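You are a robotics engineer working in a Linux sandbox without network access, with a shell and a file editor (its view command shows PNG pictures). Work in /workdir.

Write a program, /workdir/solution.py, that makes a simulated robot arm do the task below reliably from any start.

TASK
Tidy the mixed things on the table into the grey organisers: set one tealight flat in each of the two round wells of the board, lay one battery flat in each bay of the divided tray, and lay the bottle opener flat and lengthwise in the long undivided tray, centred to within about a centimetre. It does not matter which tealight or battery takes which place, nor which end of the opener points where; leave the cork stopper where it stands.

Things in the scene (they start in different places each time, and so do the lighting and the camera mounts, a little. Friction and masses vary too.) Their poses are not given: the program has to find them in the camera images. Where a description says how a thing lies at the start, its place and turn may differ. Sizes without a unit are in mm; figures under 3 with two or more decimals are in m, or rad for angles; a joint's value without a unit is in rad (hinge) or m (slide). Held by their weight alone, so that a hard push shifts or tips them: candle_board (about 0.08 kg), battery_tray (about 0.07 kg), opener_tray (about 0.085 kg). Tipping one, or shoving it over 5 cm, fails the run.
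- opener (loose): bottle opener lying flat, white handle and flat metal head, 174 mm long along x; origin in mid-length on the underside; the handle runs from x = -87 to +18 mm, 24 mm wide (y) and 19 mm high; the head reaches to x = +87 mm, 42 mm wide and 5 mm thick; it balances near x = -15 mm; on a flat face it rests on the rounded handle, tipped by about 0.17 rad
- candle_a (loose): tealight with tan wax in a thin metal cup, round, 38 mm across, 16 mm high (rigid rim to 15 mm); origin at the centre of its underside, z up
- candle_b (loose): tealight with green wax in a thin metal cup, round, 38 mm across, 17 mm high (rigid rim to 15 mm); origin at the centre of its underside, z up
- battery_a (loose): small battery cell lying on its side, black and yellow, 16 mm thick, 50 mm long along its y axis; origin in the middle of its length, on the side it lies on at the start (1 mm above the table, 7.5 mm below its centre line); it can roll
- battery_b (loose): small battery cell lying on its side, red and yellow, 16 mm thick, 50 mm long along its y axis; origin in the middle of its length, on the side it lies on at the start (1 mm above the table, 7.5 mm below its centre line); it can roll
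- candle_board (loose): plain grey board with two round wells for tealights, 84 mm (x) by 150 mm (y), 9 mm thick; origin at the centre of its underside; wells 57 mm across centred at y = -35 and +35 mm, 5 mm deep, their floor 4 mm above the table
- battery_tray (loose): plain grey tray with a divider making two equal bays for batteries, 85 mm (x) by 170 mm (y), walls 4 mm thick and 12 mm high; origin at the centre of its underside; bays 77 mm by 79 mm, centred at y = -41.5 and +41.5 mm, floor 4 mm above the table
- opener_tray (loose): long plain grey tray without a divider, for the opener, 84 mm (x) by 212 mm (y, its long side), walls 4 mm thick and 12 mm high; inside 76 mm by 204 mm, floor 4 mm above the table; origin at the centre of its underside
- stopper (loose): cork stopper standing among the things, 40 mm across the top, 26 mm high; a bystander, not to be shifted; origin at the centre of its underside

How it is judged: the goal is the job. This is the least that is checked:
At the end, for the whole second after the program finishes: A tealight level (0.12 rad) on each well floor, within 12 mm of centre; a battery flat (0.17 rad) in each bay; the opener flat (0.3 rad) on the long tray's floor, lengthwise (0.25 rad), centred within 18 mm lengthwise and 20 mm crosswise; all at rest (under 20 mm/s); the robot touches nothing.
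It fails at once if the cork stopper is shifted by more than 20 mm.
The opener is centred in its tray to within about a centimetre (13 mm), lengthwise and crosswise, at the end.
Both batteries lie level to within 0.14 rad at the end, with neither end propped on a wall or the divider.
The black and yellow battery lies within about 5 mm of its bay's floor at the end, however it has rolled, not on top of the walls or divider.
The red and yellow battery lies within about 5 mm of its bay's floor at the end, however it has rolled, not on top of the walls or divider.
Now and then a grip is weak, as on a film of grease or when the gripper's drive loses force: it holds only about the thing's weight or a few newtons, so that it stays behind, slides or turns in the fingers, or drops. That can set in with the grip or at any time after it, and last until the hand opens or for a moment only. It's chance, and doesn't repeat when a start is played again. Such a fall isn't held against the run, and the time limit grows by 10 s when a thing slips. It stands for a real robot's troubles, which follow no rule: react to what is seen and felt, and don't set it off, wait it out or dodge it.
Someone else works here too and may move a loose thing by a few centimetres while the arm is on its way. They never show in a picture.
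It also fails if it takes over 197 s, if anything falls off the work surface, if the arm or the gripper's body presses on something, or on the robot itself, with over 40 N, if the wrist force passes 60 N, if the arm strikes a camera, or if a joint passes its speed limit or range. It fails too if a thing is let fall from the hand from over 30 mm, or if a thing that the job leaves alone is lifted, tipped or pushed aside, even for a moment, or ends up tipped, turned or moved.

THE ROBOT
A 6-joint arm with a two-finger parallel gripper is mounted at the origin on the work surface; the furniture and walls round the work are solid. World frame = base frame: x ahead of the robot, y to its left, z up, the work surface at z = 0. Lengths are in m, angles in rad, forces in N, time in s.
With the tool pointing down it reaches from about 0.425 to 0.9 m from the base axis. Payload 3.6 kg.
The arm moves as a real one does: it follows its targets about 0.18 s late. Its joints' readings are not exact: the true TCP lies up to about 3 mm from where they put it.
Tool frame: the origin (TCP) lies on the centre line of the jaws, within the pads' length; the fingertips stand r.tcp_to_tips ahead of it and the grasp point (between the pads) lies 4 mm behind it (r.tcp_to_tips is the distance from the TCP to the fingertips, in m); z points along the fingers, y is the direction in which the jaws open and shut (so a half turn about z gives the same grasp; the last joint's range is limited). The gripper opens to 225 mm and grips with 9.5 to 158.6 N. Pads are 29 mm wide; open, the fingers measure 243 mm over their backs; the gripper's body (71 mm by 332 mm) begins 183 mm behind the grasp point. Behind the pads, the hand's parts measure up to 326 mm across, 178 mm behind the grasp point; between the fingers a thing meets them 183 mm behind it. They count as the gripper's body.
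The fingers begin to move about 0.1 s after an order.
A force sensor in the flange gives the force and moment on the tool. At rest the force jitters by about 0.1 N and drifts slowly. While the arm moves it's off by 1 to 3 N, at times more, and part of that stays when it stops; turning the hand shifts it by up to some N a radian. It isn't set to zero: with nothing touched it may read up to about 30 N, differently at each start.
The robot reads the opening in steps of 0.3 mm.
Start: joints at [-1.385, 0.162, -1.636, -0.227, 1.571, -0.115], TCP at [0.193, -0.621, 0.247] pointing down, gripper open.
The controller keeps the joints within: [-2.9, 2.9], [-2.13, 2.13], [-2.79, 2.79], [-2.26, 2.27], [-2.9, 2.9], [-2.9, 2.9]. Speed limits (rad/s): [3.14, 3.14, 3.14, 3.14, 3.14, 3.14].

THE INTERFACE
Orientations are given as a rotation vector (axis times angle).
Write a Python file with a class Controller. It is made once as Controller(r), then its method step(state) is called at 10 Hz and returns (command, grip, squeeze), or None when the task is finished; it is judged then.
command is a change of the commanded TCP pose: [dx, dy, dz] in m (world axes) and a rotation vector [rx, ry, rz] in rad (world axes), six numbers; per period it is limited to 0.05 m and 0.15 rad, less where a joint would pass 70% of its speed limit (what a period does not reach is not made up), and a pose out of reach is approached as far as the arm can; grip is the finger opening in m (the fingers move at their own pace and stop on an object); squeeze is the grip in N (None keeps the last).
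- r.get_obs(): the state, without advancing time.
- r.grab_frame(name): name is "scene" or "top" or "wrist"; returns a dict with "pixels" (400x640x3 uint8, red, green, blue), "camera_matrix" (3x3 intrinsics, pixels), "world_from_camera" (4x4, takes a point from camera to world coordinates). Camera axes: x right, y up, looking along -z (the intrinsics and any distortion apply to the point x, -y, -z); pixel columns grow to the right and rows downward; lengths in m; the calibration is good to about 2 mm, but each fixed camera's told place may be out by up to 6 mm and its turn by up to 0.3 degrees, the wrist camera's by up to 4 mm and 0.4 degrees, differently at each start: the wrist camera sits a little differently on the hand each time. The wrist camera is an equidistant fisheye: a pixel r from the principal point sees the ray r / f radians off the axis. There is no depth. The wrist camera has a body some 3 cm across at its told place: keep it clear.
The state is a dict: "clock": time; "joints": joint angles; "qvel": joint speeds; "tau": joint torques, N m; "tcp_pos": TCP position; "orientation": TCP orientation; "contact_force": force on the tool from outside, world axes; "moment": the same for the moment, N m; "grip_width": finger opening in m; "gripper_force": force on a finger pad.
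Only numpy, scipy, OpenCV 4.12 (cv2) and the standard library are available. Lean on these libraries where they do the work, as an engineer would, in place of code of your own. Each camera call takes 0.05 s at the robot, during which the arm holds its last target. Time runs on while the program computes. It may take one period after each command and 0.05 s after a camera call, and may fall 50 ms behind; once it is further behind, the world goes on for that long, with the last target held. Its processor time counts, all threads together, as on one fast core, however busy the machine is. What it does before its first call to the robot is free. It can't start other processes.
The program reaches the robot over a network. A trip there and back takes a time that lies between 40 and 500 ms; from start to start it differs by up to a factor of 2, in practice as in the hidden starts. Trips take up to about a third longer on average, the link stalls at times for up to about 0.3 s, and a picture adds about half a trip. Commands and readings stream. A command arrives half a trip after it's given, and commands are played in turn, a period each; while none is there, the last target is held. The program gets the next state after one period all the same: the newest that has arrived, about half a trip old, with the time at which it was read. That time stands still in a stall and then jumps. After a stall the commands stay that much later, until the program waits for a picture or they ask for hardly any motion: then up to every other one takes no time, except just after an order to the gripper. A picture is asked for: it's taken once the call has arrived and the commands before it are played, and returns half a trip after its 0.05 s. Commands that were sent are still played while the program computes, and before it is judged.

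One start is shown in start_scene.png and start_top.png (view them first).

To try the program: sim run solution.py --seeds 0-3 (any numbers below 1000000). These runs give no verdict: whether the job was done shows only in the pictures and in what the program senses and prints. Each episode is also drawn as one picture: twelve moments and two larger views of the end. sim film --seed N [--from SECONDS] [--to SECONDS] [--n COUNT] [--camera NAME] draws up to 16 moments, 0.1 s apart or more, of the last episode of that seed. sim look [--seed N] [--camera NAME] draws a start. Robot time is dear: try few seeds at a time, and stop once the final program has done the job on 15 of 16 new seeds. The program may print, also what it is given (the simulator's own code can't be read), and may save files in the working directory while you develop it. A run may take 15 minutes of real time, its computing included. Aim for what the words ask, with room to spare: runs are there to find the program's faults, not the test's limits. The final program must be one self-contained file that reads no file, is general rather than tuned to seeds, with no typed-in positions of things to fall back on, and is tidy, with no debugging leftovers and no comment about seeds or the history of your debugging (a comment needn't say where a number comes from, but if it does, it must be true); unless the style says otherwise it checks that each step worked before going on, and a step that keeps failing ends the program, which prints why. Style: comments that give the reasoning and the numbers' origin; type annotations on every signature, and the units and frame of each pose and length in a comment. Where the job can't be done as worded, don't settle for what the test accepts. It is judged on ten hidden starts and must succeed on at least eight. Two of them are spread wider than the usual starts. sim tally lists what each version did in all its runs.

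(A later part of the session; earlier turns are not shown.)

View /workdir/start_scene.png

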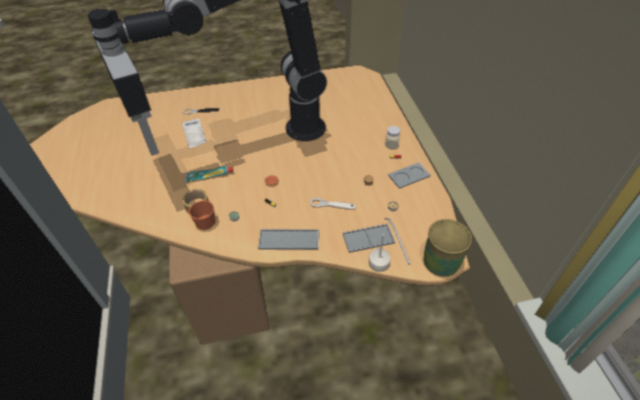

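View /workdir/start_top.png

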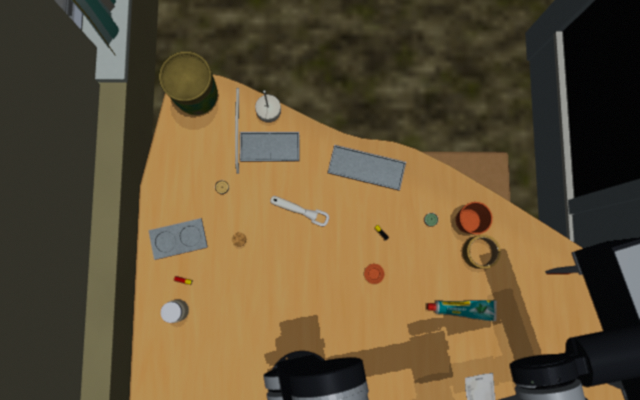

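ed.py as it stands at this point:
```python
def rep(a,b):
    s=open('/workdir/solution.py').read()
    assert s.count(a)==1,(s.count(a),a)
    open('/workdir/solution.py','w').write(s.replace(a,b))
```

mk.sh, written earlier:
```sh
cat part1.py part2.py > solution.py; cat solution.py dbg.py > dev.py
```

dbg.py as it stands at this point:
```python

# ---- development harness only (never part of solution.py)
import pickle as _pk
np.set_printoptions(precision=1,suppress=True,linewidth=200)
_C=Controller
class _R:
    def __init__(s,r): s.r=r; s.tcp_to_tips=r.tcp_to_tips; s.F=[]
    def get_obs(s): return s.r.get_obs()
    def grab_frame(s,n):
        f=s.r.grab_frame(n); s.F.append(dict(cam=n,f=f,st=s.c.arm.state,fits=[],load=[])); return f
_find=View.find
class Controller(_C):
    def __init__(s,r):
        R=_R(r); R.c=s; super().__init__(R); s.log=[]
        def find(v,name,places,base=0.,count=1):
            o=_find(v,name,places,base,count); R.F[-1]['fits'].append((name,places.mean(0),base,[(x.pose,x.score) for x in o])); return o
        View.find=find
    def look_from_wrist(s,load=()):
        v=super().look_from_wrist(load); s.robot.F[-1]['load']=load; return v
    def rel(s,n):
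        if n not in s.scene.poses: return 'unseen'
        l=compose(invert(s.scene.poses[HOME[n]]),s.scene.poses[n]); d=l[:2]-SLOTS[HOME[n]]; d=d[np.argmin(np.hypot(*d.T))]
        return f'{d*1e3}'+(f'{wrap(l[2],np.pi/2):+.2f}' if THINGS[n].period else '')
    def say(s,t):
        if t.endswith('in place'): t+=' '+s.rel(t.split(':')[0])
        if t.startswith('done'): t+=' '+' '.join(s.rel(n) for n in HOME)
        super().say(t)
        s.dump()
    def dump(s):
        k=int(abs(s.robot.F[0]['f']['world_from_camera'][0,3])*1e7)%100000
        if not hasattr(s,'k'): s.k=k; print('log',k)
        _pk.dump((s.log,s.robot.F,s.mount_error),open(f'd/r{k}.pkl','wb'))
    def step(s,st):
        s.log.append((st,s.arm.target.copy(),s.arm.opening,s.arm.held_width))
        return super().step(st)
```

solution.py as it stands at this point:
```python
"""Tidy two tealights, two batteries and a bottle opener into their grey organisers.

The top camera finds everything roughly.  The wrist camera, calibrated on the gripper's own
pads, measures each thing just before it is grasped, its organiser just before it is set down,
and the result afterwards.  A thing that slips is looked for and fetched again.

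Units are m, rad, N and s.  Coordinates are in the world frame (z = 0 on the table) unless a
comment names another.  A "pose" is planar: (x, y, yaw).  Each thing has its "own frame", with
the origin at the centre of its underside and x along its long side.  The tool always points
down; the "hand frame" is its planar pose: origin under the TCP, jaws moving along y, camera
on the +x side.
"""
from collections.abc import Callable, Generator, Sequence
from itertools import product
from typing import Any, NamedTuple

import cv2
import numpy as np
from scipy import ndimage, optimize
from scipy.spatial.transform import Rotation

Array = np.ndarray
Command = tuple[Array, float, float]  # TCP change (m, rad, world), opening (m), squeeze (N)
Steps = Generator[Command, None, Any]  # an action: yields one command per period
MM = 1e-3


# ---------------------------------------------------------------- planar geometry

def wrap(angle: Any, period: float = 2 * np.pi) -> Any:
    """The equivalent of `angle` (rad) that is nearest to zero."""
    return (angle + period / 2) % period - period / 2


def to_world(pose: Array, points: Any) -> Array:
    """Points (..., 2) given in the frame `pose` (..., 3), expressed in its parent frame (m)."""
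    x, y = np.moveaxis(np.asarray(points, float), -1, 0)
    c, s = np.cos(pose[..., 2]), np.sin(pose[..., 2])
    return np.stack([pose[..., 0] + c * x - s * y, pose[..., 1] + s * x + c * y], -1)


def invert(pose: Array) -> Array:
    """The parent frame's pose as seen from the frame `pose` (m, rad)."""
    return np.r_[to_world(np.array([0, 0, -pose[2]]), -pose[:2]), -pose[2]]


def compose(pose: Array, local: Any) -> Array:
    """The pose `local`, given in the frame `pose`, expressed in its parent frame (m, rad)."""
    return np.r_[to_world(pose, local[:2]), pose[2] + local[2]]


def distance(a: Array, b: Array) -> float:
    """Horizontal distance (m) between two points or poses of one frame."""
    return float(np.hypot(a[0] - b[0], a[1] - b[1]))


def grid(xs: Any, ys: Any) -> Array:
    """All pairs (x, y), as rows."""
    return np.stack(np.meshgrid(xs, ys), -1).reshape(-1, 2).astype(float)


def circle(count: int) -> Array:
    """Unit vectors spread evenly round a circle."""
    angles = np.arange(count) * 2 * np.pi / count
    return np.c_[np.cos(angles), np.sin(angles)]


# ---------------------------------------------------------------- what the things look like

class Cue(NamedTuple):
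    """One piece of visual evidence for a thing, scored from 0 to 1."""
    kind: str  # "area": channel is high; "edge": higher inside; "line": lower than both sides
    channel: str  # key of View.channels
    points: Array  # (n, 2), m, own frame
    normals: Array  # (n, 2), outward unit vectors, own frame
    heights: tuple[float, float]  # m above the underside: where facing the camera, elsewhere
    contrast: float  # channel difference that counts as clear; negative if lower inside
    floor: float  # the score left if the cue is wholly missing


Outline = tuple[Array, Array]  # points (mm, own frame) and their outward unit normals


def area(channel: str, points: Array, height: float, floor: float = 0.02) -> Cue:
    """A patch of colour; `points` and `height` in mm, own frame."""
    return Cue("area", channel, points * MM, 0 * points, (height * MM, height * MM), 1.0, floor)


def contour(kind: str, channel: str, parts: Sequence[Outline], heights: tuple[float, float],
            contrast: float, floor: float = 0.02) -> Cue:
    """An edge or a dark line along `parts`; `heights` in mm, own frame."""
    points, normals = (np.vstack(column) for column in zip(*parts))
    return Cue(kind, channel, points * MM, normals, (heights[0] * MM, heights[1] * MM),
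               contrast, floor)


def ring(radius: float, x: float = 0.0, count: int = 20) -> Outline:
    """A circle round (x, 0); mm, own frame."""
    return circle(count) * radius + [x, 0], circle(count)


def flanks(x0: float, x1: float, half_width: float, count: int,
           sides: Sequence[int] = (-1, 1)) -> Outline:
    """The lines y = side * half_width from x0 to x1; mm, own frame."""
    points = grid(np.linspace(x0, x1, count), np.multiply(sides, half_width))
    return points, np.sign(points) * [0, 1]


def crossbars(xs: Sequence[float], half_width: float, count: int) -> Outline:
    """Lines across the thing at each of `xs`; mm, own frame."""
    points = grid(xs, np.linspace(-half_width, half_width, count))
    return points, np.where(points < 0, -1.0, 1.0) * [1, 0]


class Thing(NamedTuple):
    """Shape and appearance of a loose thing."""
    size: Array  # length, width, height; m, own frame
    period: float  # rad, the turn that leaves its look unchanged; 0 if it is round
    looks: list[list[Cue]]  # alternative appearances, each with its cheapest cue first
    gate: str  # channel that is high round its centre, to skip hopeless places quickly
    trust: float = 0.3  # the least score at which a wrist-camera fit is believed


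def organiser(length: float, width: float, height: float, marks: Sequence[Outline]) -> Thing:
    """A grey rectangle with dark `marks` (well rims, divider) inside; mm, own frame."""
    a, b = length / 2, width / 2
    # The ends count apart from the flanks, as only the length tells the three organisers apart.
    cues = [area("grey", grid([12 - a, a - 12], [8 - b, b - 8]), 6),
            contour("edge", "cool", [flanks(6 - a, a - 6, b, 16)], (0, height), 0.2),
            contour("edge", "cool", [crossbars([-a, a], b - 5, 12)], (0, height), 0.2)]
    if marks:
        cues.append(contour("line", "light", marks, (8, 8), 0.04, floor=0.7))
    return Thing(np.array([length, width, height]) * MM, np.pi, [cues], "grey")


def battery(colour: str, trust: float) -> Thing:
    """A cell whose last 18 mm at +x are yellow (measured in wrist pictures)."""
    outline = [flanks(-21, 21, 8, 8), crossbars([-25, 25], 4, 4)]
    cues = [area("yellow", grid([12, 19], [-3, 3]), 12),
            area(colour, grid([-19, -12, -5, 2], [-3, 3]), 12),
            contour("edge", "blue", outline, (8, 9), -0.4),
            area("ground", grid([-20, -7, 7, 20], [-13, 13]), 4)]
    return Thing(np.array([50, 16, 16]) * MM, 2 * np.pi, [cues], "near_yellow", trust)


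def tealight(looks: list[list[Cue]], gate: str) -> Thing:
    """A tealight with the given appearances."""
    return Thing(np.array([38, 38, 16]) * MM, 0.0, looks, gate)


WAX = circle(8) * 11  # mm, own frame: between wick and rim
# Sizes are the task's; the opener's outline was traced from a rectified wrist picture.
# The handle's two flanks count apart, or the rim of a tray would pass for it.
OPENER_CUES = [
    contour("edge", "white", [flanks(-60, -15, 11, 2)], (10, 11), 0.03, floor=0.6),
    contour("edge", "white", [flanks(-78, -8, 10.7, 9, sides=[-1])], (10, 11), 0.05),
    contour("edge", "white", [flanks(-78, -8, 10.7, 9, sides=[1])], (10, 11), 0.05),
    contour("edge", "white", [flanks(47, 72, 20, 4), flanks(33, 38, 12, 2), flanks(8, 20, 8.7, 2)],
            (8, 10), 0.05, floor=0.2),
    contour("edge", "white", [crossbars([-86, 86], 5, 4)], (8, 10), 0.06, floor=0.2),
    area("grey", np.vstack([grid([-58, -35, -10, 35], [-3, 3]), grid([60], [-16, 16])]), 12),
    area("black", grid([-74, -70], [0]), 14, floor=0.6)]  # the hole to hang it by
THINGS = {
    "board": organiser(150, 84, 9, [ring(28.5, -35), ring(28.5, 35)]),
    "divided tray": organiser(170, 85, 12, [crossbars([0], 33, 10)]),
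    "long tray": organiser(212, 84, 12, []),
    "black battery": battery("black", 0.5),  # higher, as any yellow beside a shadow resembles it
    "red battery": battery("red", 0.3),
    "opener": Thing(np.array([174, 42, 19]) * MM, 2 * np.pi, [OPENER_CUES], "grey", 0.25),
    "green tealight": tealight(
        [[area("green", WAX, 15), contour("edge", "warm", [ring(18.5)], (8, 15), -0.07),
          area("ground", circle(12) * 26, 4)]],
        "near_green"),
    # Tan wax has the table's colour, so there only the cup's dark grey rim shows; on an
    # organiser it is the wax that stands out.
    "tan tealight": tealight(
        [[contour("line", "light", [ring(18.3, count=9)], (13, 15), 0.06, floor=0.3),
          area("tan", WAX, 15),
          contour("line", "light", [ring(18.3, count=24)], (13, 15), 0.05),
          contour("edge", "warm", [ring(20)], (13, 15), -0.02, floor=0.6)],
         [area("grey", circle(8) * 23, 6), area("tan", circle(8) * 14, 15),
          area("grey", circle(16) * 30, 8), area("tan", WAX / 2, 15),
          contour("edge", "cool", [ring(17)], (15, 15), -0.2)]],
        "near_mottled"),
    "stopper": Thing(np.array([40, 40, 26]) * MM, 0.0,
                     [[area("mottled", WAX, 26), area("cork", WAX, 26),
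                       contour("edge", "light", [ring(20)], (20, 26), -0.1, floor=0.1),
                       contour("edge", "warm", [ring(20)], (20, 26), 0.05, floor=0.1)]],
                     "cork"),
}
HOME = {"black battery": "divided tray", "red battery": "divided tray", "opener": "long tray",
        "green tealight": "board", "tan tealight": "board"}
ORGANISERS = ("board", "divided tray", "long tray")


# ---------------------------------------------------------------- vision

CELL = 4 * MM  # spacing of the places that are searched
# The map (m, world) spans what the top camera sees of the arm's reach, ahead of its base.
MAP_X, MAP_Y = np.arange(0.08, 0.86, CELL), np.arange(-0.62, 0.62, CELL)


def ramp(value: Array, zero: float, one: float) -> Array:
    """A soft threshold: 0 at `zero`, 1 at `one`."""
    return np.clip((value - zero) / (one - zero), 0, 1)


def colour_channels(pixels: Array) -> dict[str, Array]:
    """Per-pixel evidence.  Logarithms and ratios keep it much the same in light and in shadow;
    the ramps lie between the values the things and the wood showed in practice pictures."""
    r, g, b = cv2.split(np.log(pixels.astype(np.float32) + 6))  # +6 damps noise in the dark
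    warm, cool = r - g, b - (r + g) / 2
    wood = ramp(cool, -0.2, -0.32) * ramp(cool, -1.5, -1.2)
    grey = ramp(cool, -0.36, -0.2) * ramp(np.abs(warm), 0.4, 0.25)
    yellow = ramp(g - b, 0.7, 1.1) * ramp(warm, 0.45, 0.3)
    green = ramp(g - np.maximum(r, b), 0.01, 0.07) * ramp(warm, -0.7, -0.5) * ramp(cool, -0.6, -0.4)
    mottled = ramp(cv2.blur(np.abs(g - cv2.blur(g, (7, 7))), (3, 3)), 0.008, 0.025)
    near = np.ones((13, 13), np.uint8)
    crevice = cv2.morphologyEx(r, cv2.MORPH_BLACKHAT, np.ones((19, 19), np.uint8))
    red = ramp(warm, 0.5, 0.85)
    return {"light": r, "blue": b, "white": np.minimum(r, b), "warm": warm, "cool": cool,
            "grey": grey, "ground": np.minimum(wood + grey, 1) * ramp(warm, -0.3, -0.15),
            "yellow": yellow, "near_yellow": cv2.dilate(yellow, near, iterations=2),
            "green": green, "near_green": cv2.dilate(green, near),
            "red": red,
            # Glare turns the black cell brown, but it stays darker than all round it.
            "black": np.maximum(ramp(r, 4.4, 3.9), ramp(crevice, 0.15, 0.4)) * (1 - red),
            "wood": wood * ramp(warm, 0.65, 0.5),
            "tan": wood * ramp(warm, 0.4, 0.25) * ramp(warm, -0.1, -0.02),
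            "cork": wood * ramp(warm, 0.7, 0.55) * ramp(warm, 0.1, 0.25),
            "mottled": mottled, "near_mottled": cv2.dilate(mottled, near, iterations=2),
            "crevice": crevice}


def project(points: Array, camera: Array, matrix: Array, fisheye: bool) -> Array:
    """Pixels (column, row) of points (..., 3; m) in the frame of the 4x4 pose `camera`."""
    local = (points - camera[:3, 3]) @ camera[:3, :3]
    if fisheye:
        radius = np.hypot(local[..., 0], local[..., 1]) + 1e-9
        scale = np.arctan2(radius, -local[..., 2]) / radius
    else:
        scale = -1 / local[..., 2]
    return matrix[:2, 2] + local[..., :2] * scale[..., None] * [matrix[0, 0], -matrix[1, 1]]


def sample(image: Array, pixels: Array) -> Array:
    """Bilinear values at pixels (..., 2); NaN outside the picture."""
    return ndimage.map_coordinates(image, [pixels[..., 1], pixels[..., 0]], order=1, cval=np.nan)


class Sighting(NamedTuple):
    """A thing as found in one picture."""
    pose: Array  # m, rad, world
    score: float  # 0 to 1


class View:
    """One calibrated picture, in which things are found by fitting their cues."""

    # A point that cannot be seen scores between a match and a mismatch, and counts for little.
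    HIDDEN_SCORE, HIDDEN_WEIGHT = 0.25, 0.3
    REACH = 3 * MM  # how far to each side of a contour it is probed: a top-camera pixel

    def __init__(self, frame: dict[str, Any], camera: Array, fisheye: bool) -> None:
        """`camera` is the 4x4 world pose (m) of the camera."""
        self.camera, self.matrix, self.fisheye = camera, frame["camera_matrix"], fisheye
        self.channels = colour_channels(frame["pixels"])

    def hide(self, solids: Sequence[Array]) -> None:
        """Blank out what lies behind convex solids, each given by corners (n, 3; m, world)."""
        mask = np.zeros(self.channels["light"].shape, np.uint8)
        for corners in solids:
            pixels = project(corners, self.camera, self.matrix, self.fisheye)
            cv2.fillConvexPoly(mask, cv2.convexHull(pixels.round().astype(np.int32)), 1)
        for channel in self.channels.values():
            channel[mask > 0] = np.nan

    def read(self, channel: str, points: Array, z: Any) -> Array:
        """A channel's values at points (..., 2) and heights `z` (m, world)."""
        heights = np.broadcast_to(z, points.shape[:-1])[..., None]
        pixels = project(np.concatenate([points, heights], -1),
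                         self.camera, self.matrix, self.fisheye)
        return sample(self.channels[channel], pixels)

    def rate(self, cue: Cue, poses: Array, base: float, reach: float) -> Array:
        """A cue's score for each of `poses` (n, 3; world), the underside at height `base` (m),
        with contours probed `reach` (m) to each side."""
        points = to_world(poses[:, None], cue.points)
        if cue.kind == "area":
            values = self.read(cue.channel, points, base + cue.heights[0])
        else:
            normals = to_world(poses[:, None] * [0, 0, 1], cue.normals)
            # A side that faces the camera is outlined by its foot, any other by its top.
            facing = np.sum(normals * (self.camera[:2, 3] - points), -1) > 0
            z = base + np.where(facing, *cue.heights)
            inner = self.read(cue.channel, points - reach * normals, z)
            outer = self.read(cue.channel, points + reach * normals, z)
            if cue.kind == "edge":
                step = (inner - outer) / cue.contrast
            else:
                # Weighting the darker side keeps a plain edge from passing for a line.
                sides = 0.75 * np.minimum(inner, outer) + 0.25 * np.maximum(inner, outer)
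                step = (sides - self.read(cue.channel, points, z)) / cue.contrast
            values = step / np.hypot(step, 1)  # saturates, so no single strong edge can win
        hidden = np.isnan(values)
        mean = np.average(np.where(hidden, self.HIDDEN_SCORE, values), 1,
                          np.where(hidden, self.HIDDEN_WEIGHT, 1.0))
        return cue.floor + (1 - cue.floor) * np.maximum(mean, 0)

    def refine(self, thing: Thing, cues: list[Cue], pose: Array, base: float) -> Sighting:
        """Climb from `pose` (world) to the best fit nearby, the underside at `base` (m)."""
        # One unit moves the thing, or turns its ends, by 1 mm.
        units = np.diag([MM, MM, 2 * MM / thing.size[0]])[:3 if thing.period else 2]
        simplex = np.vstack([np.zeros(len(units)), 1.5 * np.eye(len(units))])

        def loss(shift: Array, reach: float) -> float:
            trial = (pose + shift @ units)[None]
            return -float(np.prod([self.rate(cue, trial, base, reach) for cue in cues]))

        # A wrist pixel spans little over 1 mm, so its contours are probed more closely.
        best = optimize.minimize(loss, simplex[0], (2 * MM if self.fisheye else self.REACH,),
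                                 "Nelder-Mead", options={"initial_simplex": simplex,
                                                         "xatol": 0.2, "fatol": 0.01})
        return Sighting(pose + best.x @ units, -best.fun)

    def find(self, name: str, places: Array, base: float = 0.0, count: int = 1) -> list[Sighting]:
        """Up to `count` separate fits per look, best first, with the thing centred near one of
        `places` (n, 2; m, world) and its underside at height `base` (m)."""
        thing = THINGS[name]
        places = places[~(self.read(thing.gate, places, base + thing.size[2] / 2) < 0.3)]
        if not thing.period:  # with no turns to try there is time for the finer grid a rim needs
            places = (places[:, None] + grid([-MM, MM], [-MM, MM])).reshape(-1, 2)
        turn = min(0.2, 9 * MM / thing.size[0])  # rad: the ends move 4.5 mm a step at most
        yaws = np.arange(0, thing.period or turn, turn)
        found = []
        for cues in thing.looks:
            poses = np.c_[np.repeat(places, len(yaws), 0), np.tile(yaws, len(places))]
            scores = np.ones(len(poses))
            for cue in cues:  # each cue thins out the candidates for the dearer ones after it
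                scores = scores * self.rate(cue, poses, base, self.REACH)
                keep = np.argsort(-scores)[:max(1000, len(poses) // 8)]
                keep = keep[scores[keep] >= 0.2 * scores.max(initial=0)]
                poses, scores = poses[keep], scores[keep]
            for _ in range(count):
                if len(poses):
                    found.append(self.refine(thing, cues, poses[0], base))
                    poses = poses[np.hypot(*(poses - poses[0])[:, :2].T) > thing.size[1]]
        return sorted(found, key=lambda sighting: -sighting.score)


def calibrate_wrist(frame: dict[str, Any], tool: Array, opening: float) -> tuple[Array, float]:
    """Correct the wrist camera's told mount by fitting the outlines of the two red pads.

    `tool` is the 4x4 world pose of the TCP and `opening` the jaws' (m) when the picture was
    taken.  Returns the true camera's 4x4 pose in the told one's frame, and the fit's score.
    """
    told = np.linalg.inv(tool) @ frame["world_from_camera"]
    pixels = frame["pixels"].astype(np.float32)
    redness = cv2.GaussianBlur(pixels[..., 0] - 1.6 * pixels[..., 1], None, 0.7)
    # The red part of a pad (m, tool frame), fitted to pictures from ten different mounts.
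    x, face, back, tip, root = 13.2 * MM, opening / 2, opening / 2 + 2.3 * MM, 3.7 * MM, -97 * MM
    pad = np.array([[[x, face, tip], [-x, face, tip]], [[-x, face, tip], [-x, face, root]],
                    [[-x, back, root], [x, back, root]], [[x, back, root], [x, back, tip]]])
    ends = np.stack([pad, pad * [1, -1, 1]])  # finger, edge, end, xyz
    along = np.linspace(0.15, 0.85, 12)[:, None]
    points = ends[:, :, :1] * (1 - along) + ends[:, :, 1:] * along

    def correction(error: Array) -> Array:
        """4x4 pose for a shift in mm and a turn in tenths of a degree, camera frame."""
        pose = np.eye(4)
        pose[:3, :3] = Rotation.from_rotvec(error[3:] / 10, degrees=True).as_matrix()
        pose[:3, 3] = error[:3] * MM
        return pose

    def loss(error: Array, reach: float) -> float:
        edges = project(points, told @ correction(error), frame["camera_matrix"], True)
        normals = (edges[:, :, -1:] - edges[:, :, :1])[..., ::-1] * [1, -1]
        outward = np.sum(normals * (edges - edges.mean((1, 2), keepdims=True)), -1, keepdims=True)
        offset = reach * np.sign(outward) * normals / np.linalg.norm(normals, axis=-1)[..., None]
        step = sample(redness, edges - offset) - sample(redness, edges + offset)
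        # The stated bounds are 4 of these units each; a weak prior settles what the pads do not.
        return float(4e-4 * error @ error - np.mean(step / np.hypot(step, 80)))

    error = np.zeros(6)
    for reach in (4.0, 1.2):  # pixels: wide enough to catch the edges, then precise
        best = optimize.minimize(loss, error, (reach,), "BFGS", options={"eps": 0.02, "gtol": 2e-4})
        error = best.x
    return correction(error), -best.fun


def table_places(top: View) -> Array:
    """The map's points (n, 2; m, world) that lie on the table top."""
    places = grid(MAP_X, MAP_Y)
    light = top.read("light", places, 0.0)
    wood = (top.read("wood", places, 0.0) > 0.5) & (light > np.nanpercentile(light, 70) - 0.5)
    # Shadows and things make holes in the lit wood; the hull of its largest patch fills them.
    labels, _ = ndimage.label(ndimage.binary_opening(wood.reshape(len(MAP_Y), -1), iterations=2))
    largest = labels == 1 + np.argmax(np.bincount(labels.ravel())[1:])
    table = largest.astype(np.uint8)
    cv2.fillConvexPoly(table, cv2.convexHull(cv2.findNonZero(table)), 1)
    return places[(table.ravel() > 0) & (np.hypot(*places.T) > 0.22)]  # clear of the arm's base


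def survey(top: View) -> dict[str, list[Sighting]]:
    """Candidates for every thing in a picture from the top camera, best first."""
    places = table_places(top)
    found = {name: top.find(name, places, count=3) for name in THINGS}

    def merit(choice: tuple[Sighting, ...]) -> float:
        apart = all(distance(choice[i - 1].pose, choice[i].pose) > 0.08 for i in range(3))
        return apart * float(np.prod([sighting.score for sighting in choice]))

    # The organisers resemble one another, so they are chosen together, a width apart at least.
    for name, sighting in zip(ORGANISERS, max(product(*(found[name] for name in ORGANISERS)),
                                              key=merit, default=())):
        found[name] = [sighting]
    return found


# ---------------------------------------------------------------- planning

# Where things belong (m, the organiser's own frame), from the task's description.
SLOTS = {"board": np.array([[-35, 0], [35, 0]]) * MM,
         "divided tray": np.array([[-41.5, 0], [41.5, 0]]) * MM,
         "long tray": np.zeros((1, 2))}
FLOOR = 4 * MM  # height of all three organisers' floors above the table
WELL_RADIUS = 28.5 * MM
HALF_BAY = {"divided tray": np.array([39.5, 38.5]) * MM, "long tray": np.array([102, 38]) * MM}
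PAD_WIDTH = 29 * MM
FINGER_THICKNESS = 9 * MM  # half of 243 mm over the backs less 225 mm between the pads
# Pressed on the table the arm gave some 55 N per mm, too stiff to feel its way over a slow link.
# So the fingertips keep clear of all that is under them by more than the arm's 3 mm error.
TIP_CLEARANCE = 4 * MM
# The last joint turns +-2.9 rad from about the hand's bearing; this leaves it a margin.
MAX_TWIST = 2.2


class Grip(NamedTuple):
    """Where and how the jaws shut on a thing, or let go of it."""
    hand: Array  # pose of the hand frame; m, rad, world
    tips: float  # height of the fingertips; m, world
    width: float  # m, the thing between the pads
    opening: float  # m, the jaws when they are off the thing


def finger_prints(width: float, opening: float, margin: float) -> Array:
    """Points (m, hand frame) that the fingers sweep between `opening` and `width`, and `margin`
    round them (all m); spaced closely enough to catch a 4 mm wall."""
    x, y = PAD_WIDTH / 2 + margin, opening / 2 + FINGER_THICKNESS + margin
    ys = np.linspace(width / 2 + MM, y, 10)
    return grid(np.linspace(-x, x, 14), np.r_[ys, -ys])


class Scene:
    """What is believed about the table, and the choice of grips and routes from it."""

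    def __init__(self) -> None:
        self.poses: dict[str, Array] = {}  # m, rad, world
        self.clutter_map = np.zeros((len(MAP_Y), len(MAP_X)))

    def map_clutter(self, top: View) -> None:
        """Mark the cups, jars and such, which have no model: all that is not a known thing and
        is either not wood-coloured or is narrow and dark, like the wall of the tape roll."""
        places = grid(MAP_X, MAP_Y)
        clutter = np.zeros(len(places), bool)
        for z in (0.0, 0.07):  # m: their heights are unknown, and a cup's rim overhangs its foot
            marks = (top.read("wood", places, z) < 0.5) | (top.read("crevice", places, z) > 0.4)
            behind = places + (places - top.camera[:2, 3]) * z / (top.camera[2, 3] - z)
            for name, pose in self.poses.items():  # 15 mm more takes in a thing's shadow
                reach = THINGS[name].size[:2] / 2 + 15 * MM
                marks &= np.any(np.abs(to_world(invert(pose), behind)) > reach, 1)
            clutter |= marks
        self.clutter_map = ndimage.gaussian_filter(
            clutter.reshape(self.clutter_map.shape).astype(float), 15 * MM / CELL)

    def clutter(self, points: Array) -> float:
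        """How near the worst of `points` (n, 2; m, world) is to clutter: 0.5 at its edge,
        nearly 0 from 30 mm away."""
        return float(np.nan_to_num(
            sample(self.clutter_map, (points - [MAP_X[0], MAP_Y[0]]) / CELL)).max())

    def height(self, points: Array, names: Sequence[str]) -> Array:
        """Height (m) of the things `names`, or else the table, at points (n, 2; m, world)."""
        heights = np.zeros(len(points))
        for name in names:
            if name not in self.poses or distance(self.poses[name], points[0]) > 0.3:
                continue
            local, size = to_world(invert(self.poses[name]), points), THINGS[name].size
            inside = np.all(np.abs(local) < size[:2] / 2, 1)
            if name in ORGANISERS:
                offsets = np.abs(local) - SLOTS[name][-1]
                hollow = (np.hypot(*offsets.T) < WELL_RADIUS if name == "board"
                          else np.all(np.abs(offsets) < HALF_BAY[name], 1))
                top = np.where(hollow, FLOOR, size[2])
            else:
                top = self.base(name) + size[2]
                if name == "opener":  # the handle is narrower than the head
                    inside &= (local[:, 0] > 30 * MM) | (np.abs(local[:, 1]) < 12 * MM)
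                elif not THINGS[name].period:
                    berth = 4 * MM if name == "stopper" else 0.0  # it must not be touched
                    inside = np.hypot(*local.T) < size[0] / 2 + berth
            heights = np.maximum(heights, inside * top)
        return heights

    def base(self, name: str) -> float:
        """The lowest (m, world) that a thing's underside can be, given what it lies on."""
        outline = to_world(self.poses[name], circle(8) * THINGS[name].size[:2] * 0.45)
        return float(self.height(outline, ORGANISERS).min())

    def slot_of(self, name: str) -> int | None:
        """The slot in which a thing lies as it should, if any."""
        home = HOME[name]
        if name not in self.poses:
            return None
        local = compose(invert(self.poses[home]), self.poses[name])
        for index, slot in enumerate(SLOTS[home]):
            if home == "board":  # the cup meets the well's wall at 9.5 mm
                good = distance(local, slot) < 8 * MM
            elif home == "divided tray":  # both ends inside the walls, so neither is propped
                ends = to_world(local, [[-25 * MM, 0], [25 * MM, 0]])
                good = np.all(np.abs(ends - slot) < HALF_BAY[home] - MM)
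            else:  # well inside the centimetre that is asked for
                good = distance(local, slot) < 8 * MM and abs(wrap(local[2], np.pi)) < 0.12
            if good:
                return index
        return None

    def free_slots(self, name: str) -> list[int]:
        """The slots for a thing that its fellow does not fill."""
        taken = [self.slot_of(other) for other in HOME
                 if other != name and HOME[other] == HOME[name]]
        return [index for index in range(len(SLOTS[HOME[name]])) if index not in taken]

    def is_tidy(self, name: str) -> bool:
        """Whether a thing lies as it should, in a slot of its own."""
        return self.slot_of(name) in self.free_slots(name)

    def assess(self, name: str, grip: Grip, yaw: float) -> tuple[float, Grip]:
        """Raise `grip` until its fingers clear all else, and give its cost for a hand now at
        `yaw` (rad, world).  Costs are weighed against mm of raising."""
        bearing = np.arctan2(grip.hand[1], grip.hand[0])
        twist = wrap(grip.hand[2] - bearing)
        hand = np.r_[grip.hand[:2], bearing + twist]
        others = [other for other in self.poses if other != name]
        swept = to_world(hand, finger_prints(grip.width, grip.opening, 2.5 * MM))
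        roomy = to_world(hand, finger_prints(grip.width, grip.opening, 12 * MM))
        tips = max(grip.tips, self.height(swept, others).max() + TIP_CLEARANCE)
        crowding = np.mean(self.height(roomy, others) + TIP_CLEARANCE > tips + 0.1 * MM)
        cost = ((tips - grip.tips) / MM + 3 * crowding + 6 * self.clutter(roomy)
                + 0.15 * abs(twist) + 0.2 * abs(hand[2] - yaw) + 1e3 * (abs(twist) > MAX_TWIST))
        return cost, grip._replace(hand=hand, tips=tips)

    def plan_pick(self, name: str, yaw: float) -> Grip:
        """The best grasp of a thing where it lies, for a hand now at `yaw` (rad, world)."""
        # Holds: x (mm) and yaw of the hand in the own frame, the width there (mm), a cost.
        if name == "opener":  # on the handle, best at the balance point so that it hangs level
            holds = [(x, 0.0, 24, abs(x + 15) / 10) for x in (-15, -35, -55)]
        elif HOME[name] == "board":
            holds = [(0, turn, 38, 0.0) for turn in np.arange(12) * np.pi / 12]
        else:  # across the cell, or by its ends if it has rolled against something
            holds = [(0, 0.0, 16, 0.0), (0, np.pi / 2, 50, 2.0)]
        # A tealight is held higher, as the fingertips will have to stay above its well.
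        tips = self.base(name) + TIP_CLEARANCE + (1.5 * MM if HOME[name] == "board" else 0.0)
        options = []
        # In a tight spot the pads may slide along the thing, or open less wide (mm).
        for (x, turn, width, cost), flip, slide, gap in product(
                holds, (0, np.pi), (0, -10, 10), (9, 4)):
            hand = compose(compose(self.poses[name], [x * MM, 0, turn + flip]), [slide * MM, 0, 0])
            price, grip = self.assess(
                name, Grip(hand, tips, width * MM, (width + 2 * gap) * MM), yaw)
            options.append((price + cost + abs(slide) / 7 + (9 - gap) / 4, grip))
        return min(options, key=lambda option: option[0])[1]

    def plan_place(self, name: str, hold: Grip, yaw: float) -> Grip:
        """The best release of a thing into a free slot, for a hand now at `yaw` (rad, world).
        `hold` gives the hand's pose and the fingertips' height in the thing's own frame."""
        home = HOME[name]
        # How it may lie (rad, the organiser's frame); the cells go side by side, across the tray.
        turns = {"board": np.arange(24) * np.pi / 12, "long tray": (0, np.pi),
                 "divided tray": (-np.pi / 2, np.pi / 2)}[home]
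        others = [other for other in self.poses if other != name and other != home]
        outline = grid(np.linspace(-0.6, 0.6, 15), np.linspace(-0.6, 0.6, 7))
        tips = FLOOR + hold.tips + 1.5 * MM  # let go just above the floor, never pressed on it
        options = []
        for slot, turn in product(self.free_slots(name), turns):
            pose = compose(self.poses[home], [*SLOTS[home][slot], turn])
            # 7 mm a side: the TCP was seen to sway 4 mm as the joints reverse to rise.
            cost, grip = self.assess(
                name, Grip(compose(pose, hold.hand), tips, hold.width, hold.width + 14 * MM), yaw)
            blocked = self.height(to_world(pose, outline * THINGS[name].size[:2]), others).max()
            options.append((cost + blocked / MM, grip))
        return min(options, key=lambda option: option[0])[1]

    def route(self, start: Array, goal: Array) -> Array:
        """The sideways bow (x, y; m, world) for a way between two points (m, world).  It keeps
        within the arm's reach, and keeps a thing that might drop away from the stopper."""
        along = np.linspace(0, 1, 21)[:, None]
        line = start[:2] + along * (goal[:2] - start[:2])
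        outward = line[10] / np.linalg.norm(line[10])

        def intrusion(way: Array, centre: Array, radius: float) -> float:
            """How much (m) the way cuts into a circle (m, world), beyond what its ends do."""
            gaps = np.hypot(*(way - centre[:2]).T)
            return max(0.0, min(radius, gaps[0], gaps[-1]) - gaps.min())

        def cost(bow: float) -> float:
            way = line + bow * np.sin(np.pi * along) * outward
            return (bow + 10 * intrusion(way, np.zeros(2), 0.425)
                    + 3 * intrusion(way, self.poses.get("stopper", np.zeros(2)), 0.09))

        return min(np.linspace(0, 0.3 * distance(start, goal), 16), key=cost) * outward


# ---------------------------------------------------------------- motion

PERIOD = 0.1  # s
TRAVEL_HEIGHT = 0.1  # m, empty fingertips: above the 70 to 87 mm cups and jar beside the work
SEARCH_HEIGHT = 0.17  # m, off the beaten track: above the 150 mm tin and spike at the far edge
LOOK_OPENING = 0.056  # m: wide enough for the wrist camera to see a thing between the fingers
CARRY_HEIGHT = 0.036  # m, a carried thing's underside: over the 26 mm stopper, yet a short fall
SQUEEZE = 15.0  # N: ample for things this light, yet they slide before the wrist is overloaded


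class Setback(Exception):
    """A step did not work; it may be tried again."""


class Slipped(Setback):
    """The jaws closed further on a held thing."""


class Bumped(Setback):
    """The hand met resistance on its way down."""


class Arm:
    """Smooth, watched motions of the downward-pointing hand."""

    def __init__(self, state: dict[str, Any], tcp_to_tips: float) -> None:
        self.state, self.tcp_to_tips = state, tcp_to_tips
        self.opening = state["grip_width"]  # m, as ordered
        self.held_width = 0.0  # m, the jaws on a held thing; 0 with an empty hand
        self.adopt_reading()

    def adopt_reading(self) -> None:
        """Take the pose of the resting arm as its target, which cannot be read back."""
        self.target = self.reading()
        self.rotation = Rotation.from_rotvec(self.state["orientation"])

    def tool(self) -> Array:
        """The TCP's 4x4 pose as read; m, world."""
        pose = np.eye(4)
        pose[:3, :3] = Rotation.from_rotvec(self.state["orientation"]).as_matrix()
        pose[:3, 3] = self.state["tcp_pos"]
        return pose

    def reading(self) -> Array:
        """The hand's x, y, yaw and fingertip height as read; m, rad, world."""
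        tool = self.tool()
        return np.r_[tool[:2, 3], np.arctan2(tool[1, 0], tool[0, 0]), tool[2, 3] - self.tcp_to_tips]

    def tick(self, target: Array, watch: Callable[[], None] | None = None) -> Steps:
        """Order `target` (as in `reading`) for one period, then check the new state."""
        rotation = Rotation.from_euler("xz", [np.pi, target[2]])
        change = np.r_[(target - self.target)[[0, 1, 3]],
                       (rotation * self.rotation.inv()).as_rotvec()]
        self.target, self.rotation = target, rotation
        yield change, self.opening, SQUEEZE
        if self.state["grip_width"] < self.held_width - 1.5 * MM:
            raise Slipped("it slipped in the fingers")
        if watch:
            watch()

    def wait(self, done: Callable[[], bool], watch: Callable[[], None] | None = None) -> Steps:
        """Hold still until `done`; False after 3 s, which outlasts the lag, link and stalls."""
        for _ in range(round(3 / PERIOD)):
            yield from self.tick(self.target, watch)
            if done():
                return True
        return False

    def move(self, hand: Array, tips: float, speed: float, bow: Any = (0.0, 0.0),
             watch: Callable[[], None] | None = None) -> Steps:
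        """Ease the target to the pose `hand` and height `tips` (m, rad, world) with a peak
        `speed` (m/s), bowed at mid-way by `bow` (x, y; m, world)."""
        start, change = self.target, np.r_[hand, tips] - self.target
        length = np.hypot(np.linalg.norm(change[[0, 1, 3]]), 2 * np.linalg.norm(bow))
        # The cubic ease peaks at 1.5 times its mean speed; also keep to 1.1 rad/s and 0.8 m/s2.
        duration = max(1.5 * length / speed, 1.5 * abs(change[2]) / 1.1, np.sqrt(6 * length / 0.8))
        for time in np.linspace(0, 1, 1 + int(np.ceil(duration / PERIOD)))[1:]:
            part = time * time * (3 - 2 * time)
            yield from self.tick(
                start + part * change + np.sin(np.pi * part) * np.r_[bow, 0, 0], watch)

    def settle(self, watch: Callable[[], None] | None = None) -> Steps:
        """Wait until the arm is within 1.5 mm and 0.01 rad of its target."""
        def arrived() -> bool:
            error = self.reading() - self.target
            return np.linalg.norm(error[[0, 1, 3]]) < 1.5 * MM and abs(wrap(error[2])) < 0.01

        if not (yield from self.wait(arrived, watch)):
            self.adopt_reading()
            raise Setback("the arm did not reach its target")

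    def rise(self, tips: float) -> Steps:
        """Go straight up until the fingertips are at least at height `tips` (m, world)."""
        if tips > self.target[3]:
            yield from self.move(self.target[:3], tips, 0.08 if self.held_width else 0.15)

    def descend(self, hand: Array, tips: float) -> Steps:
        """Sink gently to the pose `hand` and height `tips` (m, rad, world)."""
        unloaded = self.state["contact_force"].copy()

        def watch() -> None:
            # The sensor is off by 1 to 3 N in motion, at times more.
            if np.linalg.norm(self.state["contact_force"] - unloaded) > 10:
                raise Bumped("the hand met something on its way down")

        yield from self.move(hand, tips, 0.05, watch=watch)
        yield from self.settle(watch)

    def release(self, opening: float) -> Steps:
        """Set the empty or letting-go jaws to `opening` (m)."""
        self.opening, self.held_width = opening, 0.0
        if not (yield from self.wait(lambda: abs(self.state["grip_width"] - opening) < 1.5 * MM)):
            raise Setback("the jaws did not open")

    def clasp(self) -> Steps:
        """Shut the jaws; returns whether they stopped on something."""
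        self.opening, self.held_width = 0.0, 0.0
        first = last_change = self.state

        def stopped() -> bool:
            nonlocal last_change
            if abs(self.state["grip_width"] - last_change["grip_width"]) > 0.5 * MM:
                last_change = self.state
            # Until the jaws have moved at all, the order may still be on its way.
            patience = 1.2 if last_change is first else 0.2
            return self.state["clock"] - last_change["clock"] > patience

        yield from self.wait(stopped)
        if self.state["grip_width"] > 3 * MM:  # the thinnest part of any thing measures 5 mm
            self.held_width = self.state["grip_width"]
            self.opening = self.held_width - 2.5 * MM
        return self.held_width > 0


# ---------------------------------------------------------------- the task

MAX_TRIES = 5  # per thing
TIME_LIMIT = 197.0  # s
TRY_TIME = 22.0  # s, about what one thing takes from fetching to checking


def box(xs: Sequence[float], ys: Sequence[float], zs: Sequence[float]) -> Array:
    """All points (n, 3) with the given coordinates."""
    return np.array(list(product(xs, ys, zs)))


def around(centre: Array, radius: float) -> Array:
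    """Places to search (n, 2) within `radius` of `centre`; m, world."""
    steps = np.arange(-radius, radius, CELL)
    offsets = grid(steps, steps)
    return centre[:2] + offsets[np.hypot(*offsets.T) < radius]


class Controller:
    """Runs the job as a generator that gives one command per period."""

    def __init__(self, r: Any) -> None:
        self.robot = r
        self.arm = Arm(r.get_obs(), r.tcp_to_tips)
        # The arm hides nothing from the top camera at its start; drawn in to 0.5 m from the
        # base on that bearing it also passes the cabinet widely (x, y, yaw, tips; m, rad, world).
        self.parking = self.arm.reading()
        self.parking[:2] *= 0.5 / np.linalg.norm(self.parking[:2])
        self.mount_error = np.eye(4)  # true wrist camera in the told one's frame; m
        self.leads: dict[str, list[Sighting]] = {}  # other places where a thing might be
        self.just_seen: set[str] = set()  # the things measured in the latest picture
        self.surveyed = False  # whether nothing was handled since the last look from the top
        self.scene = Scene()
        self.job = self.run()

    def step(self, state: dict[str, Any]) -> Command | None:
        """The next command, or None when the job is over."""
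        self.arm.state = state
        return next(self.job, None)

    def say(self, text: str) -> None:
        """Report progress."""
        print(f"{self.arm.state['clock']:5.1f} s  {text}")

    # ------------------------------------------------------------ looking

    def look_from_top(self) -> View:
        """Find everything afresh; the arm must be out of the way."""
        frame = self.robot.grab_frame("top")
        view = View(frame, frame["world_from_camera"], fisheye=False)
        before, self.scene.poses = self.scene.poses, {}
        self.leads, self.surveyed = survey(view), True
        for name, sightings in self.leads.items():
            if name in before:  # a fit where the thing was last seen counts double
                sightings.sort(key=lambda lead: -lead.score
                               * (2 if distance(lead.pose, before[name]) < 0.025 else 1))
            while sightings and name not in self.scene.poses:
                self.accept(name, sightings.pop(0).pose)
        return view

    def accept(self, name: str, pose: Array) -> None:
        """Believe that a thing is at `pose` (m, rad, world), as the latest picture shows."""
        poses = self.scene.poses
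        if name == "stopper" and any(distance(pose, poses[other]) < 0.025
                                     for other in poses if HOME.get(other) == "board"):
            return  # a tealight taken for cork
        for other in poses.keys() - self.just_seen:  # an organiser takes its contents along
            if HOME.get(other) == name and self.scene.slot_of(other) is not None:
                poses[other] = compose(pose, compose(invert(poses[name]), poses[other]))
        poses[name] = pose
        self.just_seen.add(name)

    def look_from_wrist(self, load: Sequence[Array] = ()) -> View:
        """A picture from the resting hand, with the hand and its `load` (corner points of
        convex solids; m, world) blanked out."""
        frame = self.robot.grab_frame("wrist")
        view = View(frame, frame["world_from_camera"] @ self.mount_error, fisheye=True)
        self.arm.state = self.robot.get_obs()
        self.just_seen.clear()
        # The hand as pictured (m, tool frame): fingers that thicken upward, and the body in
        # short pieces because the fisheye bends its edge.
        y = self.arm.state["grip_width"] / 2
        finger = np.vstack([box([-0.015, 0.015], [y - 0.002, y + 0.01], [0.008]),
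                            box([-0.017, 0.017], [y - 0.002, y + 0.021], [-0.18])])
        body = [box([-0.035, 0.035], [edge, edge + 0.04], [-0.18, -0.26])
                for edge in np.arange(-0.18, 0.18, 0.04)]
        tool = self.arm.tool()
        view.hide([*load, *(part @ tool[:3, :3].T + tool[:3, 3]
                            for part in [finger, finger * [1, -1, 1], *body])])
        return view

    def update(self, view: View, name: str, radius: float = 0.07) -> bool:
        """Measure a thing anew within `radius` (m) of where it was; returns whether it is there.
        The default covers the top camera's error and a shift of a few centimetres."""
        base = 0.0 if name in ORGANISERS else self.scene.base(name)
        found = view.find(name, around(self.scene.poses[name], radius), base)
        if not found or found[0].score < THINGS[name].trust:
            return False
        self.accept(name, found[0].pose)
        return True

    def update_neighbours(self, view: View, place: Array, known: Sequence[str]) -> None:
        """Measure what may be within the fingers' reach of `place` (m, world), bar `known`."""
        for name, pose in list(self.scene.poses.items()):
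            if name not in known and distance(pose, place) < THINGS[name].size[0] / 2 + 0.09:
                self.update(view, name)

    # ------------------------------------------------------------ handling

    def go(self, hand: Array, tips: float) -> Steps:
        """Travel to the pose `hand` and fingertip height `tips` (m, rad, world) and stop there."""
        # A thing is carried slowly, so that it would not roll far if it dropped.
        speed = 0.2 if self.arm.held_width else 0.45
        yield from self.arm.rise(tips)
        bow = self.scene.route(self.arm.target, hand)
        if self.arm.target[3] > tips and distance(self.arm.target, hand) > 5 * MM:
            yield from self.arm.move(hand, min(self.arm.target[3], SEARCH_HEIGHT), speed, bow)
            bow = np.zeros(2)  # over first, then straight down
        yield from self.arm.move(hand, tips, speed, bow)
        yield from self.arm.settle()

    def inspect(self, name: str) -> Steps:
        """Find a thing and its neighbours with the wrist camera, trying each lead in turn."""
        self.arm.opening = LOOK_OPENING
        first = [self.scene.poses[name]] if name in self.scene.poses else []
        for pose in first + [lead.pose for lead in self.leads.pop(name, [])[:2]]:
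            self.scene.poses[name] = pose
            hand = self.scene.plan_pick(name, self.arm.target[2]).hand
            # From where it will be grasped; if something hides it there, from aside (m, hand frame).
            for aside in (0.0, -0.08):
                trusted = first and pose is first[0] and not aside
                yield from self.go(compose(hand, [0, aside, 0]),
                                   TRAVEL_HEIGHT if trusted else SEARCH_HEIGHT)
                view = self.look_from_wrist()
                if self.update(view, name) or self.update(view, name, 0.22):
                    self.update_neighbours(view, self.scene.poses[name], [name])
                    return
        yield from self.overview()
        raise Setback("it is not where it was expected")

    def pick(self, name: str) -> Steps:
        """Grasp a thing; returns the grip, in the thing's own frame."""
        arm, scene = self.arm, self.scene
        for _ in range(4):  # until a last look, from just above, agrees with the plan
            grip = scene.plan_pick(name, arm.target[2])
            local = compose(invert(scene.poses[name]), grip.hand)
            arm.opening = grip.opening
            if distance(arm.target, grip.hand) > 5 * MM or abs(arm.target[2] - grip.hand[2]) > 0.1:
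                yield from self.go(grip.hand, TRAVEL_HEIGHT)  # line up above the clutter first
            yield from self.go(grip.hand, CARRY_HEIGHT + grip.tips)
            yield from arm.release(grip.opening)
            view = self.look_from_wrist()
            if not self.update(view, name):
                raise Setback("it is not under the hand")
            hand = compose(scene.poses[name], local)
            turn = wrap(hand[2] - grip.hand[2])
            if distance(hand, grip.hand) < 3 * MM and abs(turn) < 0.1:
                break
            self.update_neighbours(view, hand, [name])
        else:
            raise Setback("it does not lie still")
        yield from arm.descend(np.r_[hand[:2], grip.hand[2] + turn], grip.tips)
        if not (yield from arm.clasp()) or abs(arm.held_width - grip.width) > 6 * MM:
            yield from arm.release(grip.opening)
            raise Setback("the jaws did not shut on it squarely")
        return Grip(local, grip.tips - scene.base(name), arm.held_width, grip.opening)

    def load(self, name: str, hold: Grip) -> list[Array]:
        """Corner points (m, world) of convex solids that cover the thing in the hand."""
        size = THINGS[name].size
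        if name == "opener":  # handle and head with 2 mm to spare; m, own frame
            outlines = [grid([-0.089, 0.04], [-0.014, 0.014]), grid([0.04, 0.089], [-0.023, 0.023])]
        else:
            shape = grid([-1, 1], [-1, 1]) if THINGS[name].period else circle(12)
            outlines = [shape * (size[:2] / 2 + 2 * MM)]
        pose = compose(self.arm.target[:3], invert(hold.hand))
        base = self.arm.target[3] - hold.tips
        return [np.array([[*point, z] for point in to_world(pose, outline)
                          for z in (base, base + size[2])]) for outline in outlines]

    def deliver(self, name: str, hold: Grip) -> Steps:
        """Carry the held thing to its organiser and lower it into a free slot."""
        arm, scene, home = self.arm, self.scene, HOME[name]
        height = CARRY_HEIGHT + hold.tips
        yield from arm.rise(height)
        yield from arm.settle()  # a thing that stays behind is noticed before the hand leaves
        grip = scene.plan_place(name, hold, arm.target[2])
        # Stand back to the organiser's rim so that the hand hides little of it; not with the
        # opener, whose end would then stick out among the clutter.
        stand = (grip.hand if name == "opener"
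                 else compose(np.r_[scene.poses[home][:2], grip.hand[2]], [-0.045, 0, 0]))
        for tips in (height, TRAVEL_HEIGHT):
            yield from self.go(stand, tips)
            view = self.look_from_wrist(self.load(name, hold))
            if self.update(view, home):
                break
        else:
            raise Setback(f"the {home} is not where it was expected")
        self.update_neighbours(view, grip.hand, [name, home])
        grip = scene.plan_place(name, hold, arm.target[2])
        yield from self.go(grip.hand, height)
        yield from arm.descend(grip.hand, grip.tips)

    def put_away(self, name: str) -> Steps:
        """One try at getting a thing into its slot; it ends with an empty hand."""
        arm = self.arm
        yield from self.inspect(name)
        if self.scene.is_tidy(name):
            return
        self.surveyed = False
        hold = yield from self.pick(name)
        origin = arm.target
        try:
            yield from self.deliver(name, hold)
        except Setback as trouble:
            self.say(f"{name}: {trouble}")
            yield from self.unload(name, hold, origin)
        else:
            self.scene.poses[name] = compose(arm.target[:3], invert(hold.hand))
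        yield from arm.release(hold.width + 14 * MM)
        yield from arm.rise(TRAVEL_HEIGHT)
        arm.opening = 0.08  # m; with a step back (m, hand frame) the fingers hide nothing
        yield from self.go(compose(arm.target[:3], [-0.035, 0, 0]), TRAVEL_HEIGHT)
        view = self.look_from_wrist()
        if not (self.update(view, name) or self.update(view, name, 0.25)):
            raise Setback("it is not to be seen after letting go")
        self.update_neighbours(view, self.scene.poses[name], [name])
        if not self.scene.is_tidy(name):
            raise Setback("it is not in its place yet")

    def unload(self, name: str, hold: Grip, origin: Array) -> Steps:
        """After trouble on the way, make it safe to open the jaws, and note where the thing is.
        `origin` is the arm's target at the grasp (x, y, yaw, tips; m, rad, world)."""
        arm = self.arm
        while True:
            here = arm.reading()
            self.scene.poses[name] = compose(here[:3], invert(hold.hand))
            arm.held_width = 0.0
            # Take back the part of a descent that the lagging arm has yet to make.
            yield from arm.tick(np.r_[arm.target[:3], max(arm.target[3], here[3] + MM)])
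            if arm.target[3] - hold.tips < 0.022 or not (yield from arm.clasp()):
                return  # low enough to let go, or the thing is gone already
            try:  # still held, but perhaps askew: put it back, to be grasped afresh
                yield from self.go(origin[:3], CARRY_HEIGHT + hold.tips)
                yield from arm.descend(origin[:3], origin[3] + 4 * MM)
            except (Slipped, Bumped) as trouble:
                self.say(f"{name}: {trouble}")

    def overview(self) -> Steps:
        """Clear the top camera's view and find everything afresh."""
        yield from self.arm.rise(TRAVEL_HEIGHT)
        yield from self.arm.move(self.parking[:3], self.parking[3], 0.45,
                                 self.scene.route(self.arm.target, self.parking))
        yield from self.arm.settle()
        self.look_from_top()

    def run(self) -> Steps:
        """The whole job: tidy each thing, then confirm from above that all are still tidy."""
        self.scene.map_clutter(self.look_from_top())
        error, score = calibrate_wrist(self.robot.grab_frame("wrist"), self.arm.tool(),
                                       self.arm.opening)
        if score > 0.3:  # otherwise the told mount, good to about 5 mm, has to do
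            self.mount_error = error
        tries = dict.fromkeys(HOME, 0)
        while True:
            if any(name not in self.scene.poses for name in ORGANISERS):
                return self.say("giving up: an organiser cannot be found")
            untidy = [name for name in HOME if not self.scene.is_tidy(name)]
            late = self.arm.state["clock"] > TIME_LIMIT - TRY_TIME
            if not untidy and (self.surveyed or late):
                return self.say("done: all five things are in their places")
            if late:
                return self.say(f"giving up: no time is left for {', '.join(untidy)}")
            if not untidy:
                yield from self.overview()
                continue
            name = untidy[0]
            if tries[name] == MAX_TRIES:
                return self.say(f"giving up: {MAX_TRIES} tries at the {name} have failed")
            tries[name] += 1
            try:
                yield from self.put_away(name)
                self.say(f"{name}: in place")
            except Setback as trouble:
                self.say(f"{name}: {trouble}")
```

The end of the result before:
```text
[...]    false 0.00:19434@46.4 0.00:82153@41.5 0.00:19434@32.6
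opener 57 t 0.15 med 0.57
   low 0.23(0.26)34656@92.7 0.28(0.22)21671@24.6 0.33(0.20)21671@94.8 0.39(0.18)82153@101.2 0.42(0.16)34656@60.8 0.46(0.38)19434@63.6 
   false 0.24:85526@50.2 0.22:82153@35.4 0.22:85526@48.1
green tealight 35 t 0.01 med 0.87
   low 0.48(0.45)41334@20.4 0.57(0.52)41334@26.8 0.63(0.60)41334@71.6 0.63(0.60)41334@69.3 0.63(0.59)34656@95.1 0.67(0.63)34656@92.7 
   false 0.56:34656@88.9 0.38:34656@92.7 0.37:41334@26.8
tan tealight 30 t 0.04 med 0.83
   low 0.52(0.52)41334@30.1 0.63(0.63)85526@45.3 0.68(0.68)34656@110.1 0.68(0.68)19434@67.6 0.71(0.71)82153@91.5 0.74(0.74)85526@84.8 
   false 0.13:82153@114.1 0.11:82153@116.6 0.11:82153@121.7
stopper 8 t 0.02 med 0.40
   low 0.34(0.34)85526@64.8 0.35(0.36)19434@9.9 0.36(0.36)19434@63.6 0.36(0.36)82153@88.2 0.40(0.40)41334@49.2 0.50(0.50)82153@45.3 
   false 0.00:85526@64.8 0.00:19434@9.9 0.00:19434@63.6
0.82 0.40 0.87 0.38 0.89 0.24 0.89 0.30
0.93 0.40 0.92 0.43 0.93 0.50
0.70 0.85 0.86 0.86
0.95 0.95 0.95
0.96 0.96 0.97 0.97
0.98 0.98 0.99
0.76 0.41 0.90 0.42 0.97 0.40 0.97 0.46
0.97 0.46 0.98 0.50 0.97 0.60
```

```bash
cd /workdir; python3 - <<'E'
from ed import rep
rep('[OPENER_CUES], "grey", 0.25)','[OPENER_CUES], "grey")')
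rep('gate: str) -> Thing:','gate: str, trust: float) -> Thing:');rep('0.0, looks, gate)','0.0, looks, gate, trust)')
rep('"near_green"),','"near_green", 0.45),');rep('"near_mottled"),','"near_mottled", 0.25),')
rep('''        if not found or found[0].score < THINGS[name].trust:''','''        # A wide search meets more look-alikes, so it has to be surer.
        if not found or found[0].score < THINGS[name].trust + (0.15 if radius > 0.1 else 0.0):''')
s=open('dbg.py').read()
s+='''    def pick(s,n):
        g=yield from super().pick(n); s.w=f' w{g.width*1e3:.1f} z{g.tips*1e3:.1f} o{g.opening*1e3:.0f} {g.hand[:2]*1e3}'; return g
'''
s=s.replace("        super().say(t)","        super().say(t+s.__dict__.pop('w',''))")
open('dbg.py','w').write(s)
E
sh mk.sh; sim run dev.py --seeds 20,23,43,24 | grep -v drawn
```

```text
seed 20: ran (105.31 s, 10.26 s of it while the program computed)
  peaks (forces smoothed over 0.04 s; joint_speed as a share of its limit): {'wrist_N': 6.3, 'joint_speed': 0.41}; upsets: ['candle_a was moved 26 mm at 5.8 s']
  printed:
     26.9 s  black battery: in place [ 0.2 -0.5]+0.00 w16.3 z4.0 o34 [ 0. -0.]
    log 85804
     43.9 s  red battery: in place [ 0.7 -0.8]-0.01 w16.9 z4.0 o34 [0. 0.]
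     60.0 s  opener: in place [-2.1 -1.8]+0.01 w21.6 z4.0 o42 [-15.   0.]
     77.0 s  green tealight: in place [-0.3  1.2] w36.6 z5.5 o56 [0. 0.]
     96.3 s  tan tealight: in place [-0.5  0.3] w37.1 z5.5 o56 [0. 0.]
     99.9 s  done: all five things are in their places [ 0.2 -2.3]-0.00 [-0.9 -2.2]+0.01 [-2.4 -2.7]+0.00 [0.8 0.8] [-0.3  0.9]
seed 23: ran (114.6 s, 10.71 s of it while the program computed)
  peaks (forces smoothed over 0.04 s; joint_speed as a share of its limit): {'wrist_N': 3.37, 'joint_speed': 0.46}; upsets: ['candle_a was moved 27 mm at 6.0 s']
  printed:
     25.9 s  black battery: in place [ 0.3 -1.4]+0.01 w16.3 z4.0 o34 [-0.  0.]
    log 54452
     47.2 s  red battery: in place [ 0.5 -0.2]+0.01 w16.3 z4.0 o34 [0. 0.]
     66.2 s  opener: in place [1.3 0.5]+0.01 w21.9 z4.0 o42 [-15.   0.]
     84.1 s  green tealight: in place [1.2 0. ] w36.8 z5.5 o56 [0. 0.]
    105.7 s  tan tealight: in place [-0.7  1.8] w36.8 z5.5 o56 [0. 0.]
    109.4 s  done: all five things are in their places [ 0.4 -4.3]+0.02 [ 1.1 -2.8]+0.02 [-0.7 -0.8]-0.00 [ 3.2 -1.1] [1.1 2.5]
seed 43: ran (110.43 s, 8.66 s of it while the program computed)
  peaks (forces smoothed over 0.04 s; joint_speed as a share of its limit): {'wrist_N': 3.54, 'joint_speed': 0.44}
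  printed:
     24.9 s  black battery: in place [ 1.9 -0.6]-0.00 w16.3 z4.0 o34 [0. 0.]
    log 56989
     47.0 s  red battery: in place [-1.  -1.3]-0.01 w16.3 z4.0 o34 [0. 0.]
     65.4 s  opener: in place [-0.1  0.9]+0.00 w21.9 z4.0 o42 [-15.   0.]
     84.2 s  green tealight: in place [ 1.6 -0.9] w36.8 z5.5 o56 [0. 0.]
    102.5 s  tan tealight: in place [-0.   1.3] w36.8 z5.5 o56 [0. 0.]
    105.9 s  done: all five things are in their places [ 2.4 -2.1]-0.01 [ 2.6 -2.1]-0.00 [-0.1 -0.3]-0.00 [ 0.9 -1.7] [0.4 1.9]
seed 24: ran (120.27 s, 9.05 s of it while the program computed)
  peaks (forces smoothed over 0.04 s; joint_speed as a share of its limit): {'wrist_N': 5.46, 'joint_speed': 0.45}; upsets: ['candle_a was moved 35 mm at 5.9 s']
  printed:
     27.1 s  black battery: in place [ 1.7 -0.7]+0.02 w16.3 z4.0 o34 [0. 0.]
    log 6636
     49.2 s  red battery: in place [-0.9  0.3]+0.00 w16.3 z4.0 o34 [0. 0.]
     69.3 s  opener: in place [ 1.6 -0.5]-0.00 w21.9 z4.0 o42 [-15.   0.]
     88.8 s  green tealight: in place [ 1.2 -0.9] w36.8 z5.5 o56 [0. 0.]
    111.1 s  tan tealight: in place [1.  1.1] w36.8 z5.5 o56 [0. 0.]
    115.1 s  done: all five things are in their places [ 1.9 -1.2]-0.02 [ 1.2 -1.8]-0.02 [ 0.6 -1.6]-0.00 [ 1.2 -1.2] [1.7 1.1]
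4 run
```

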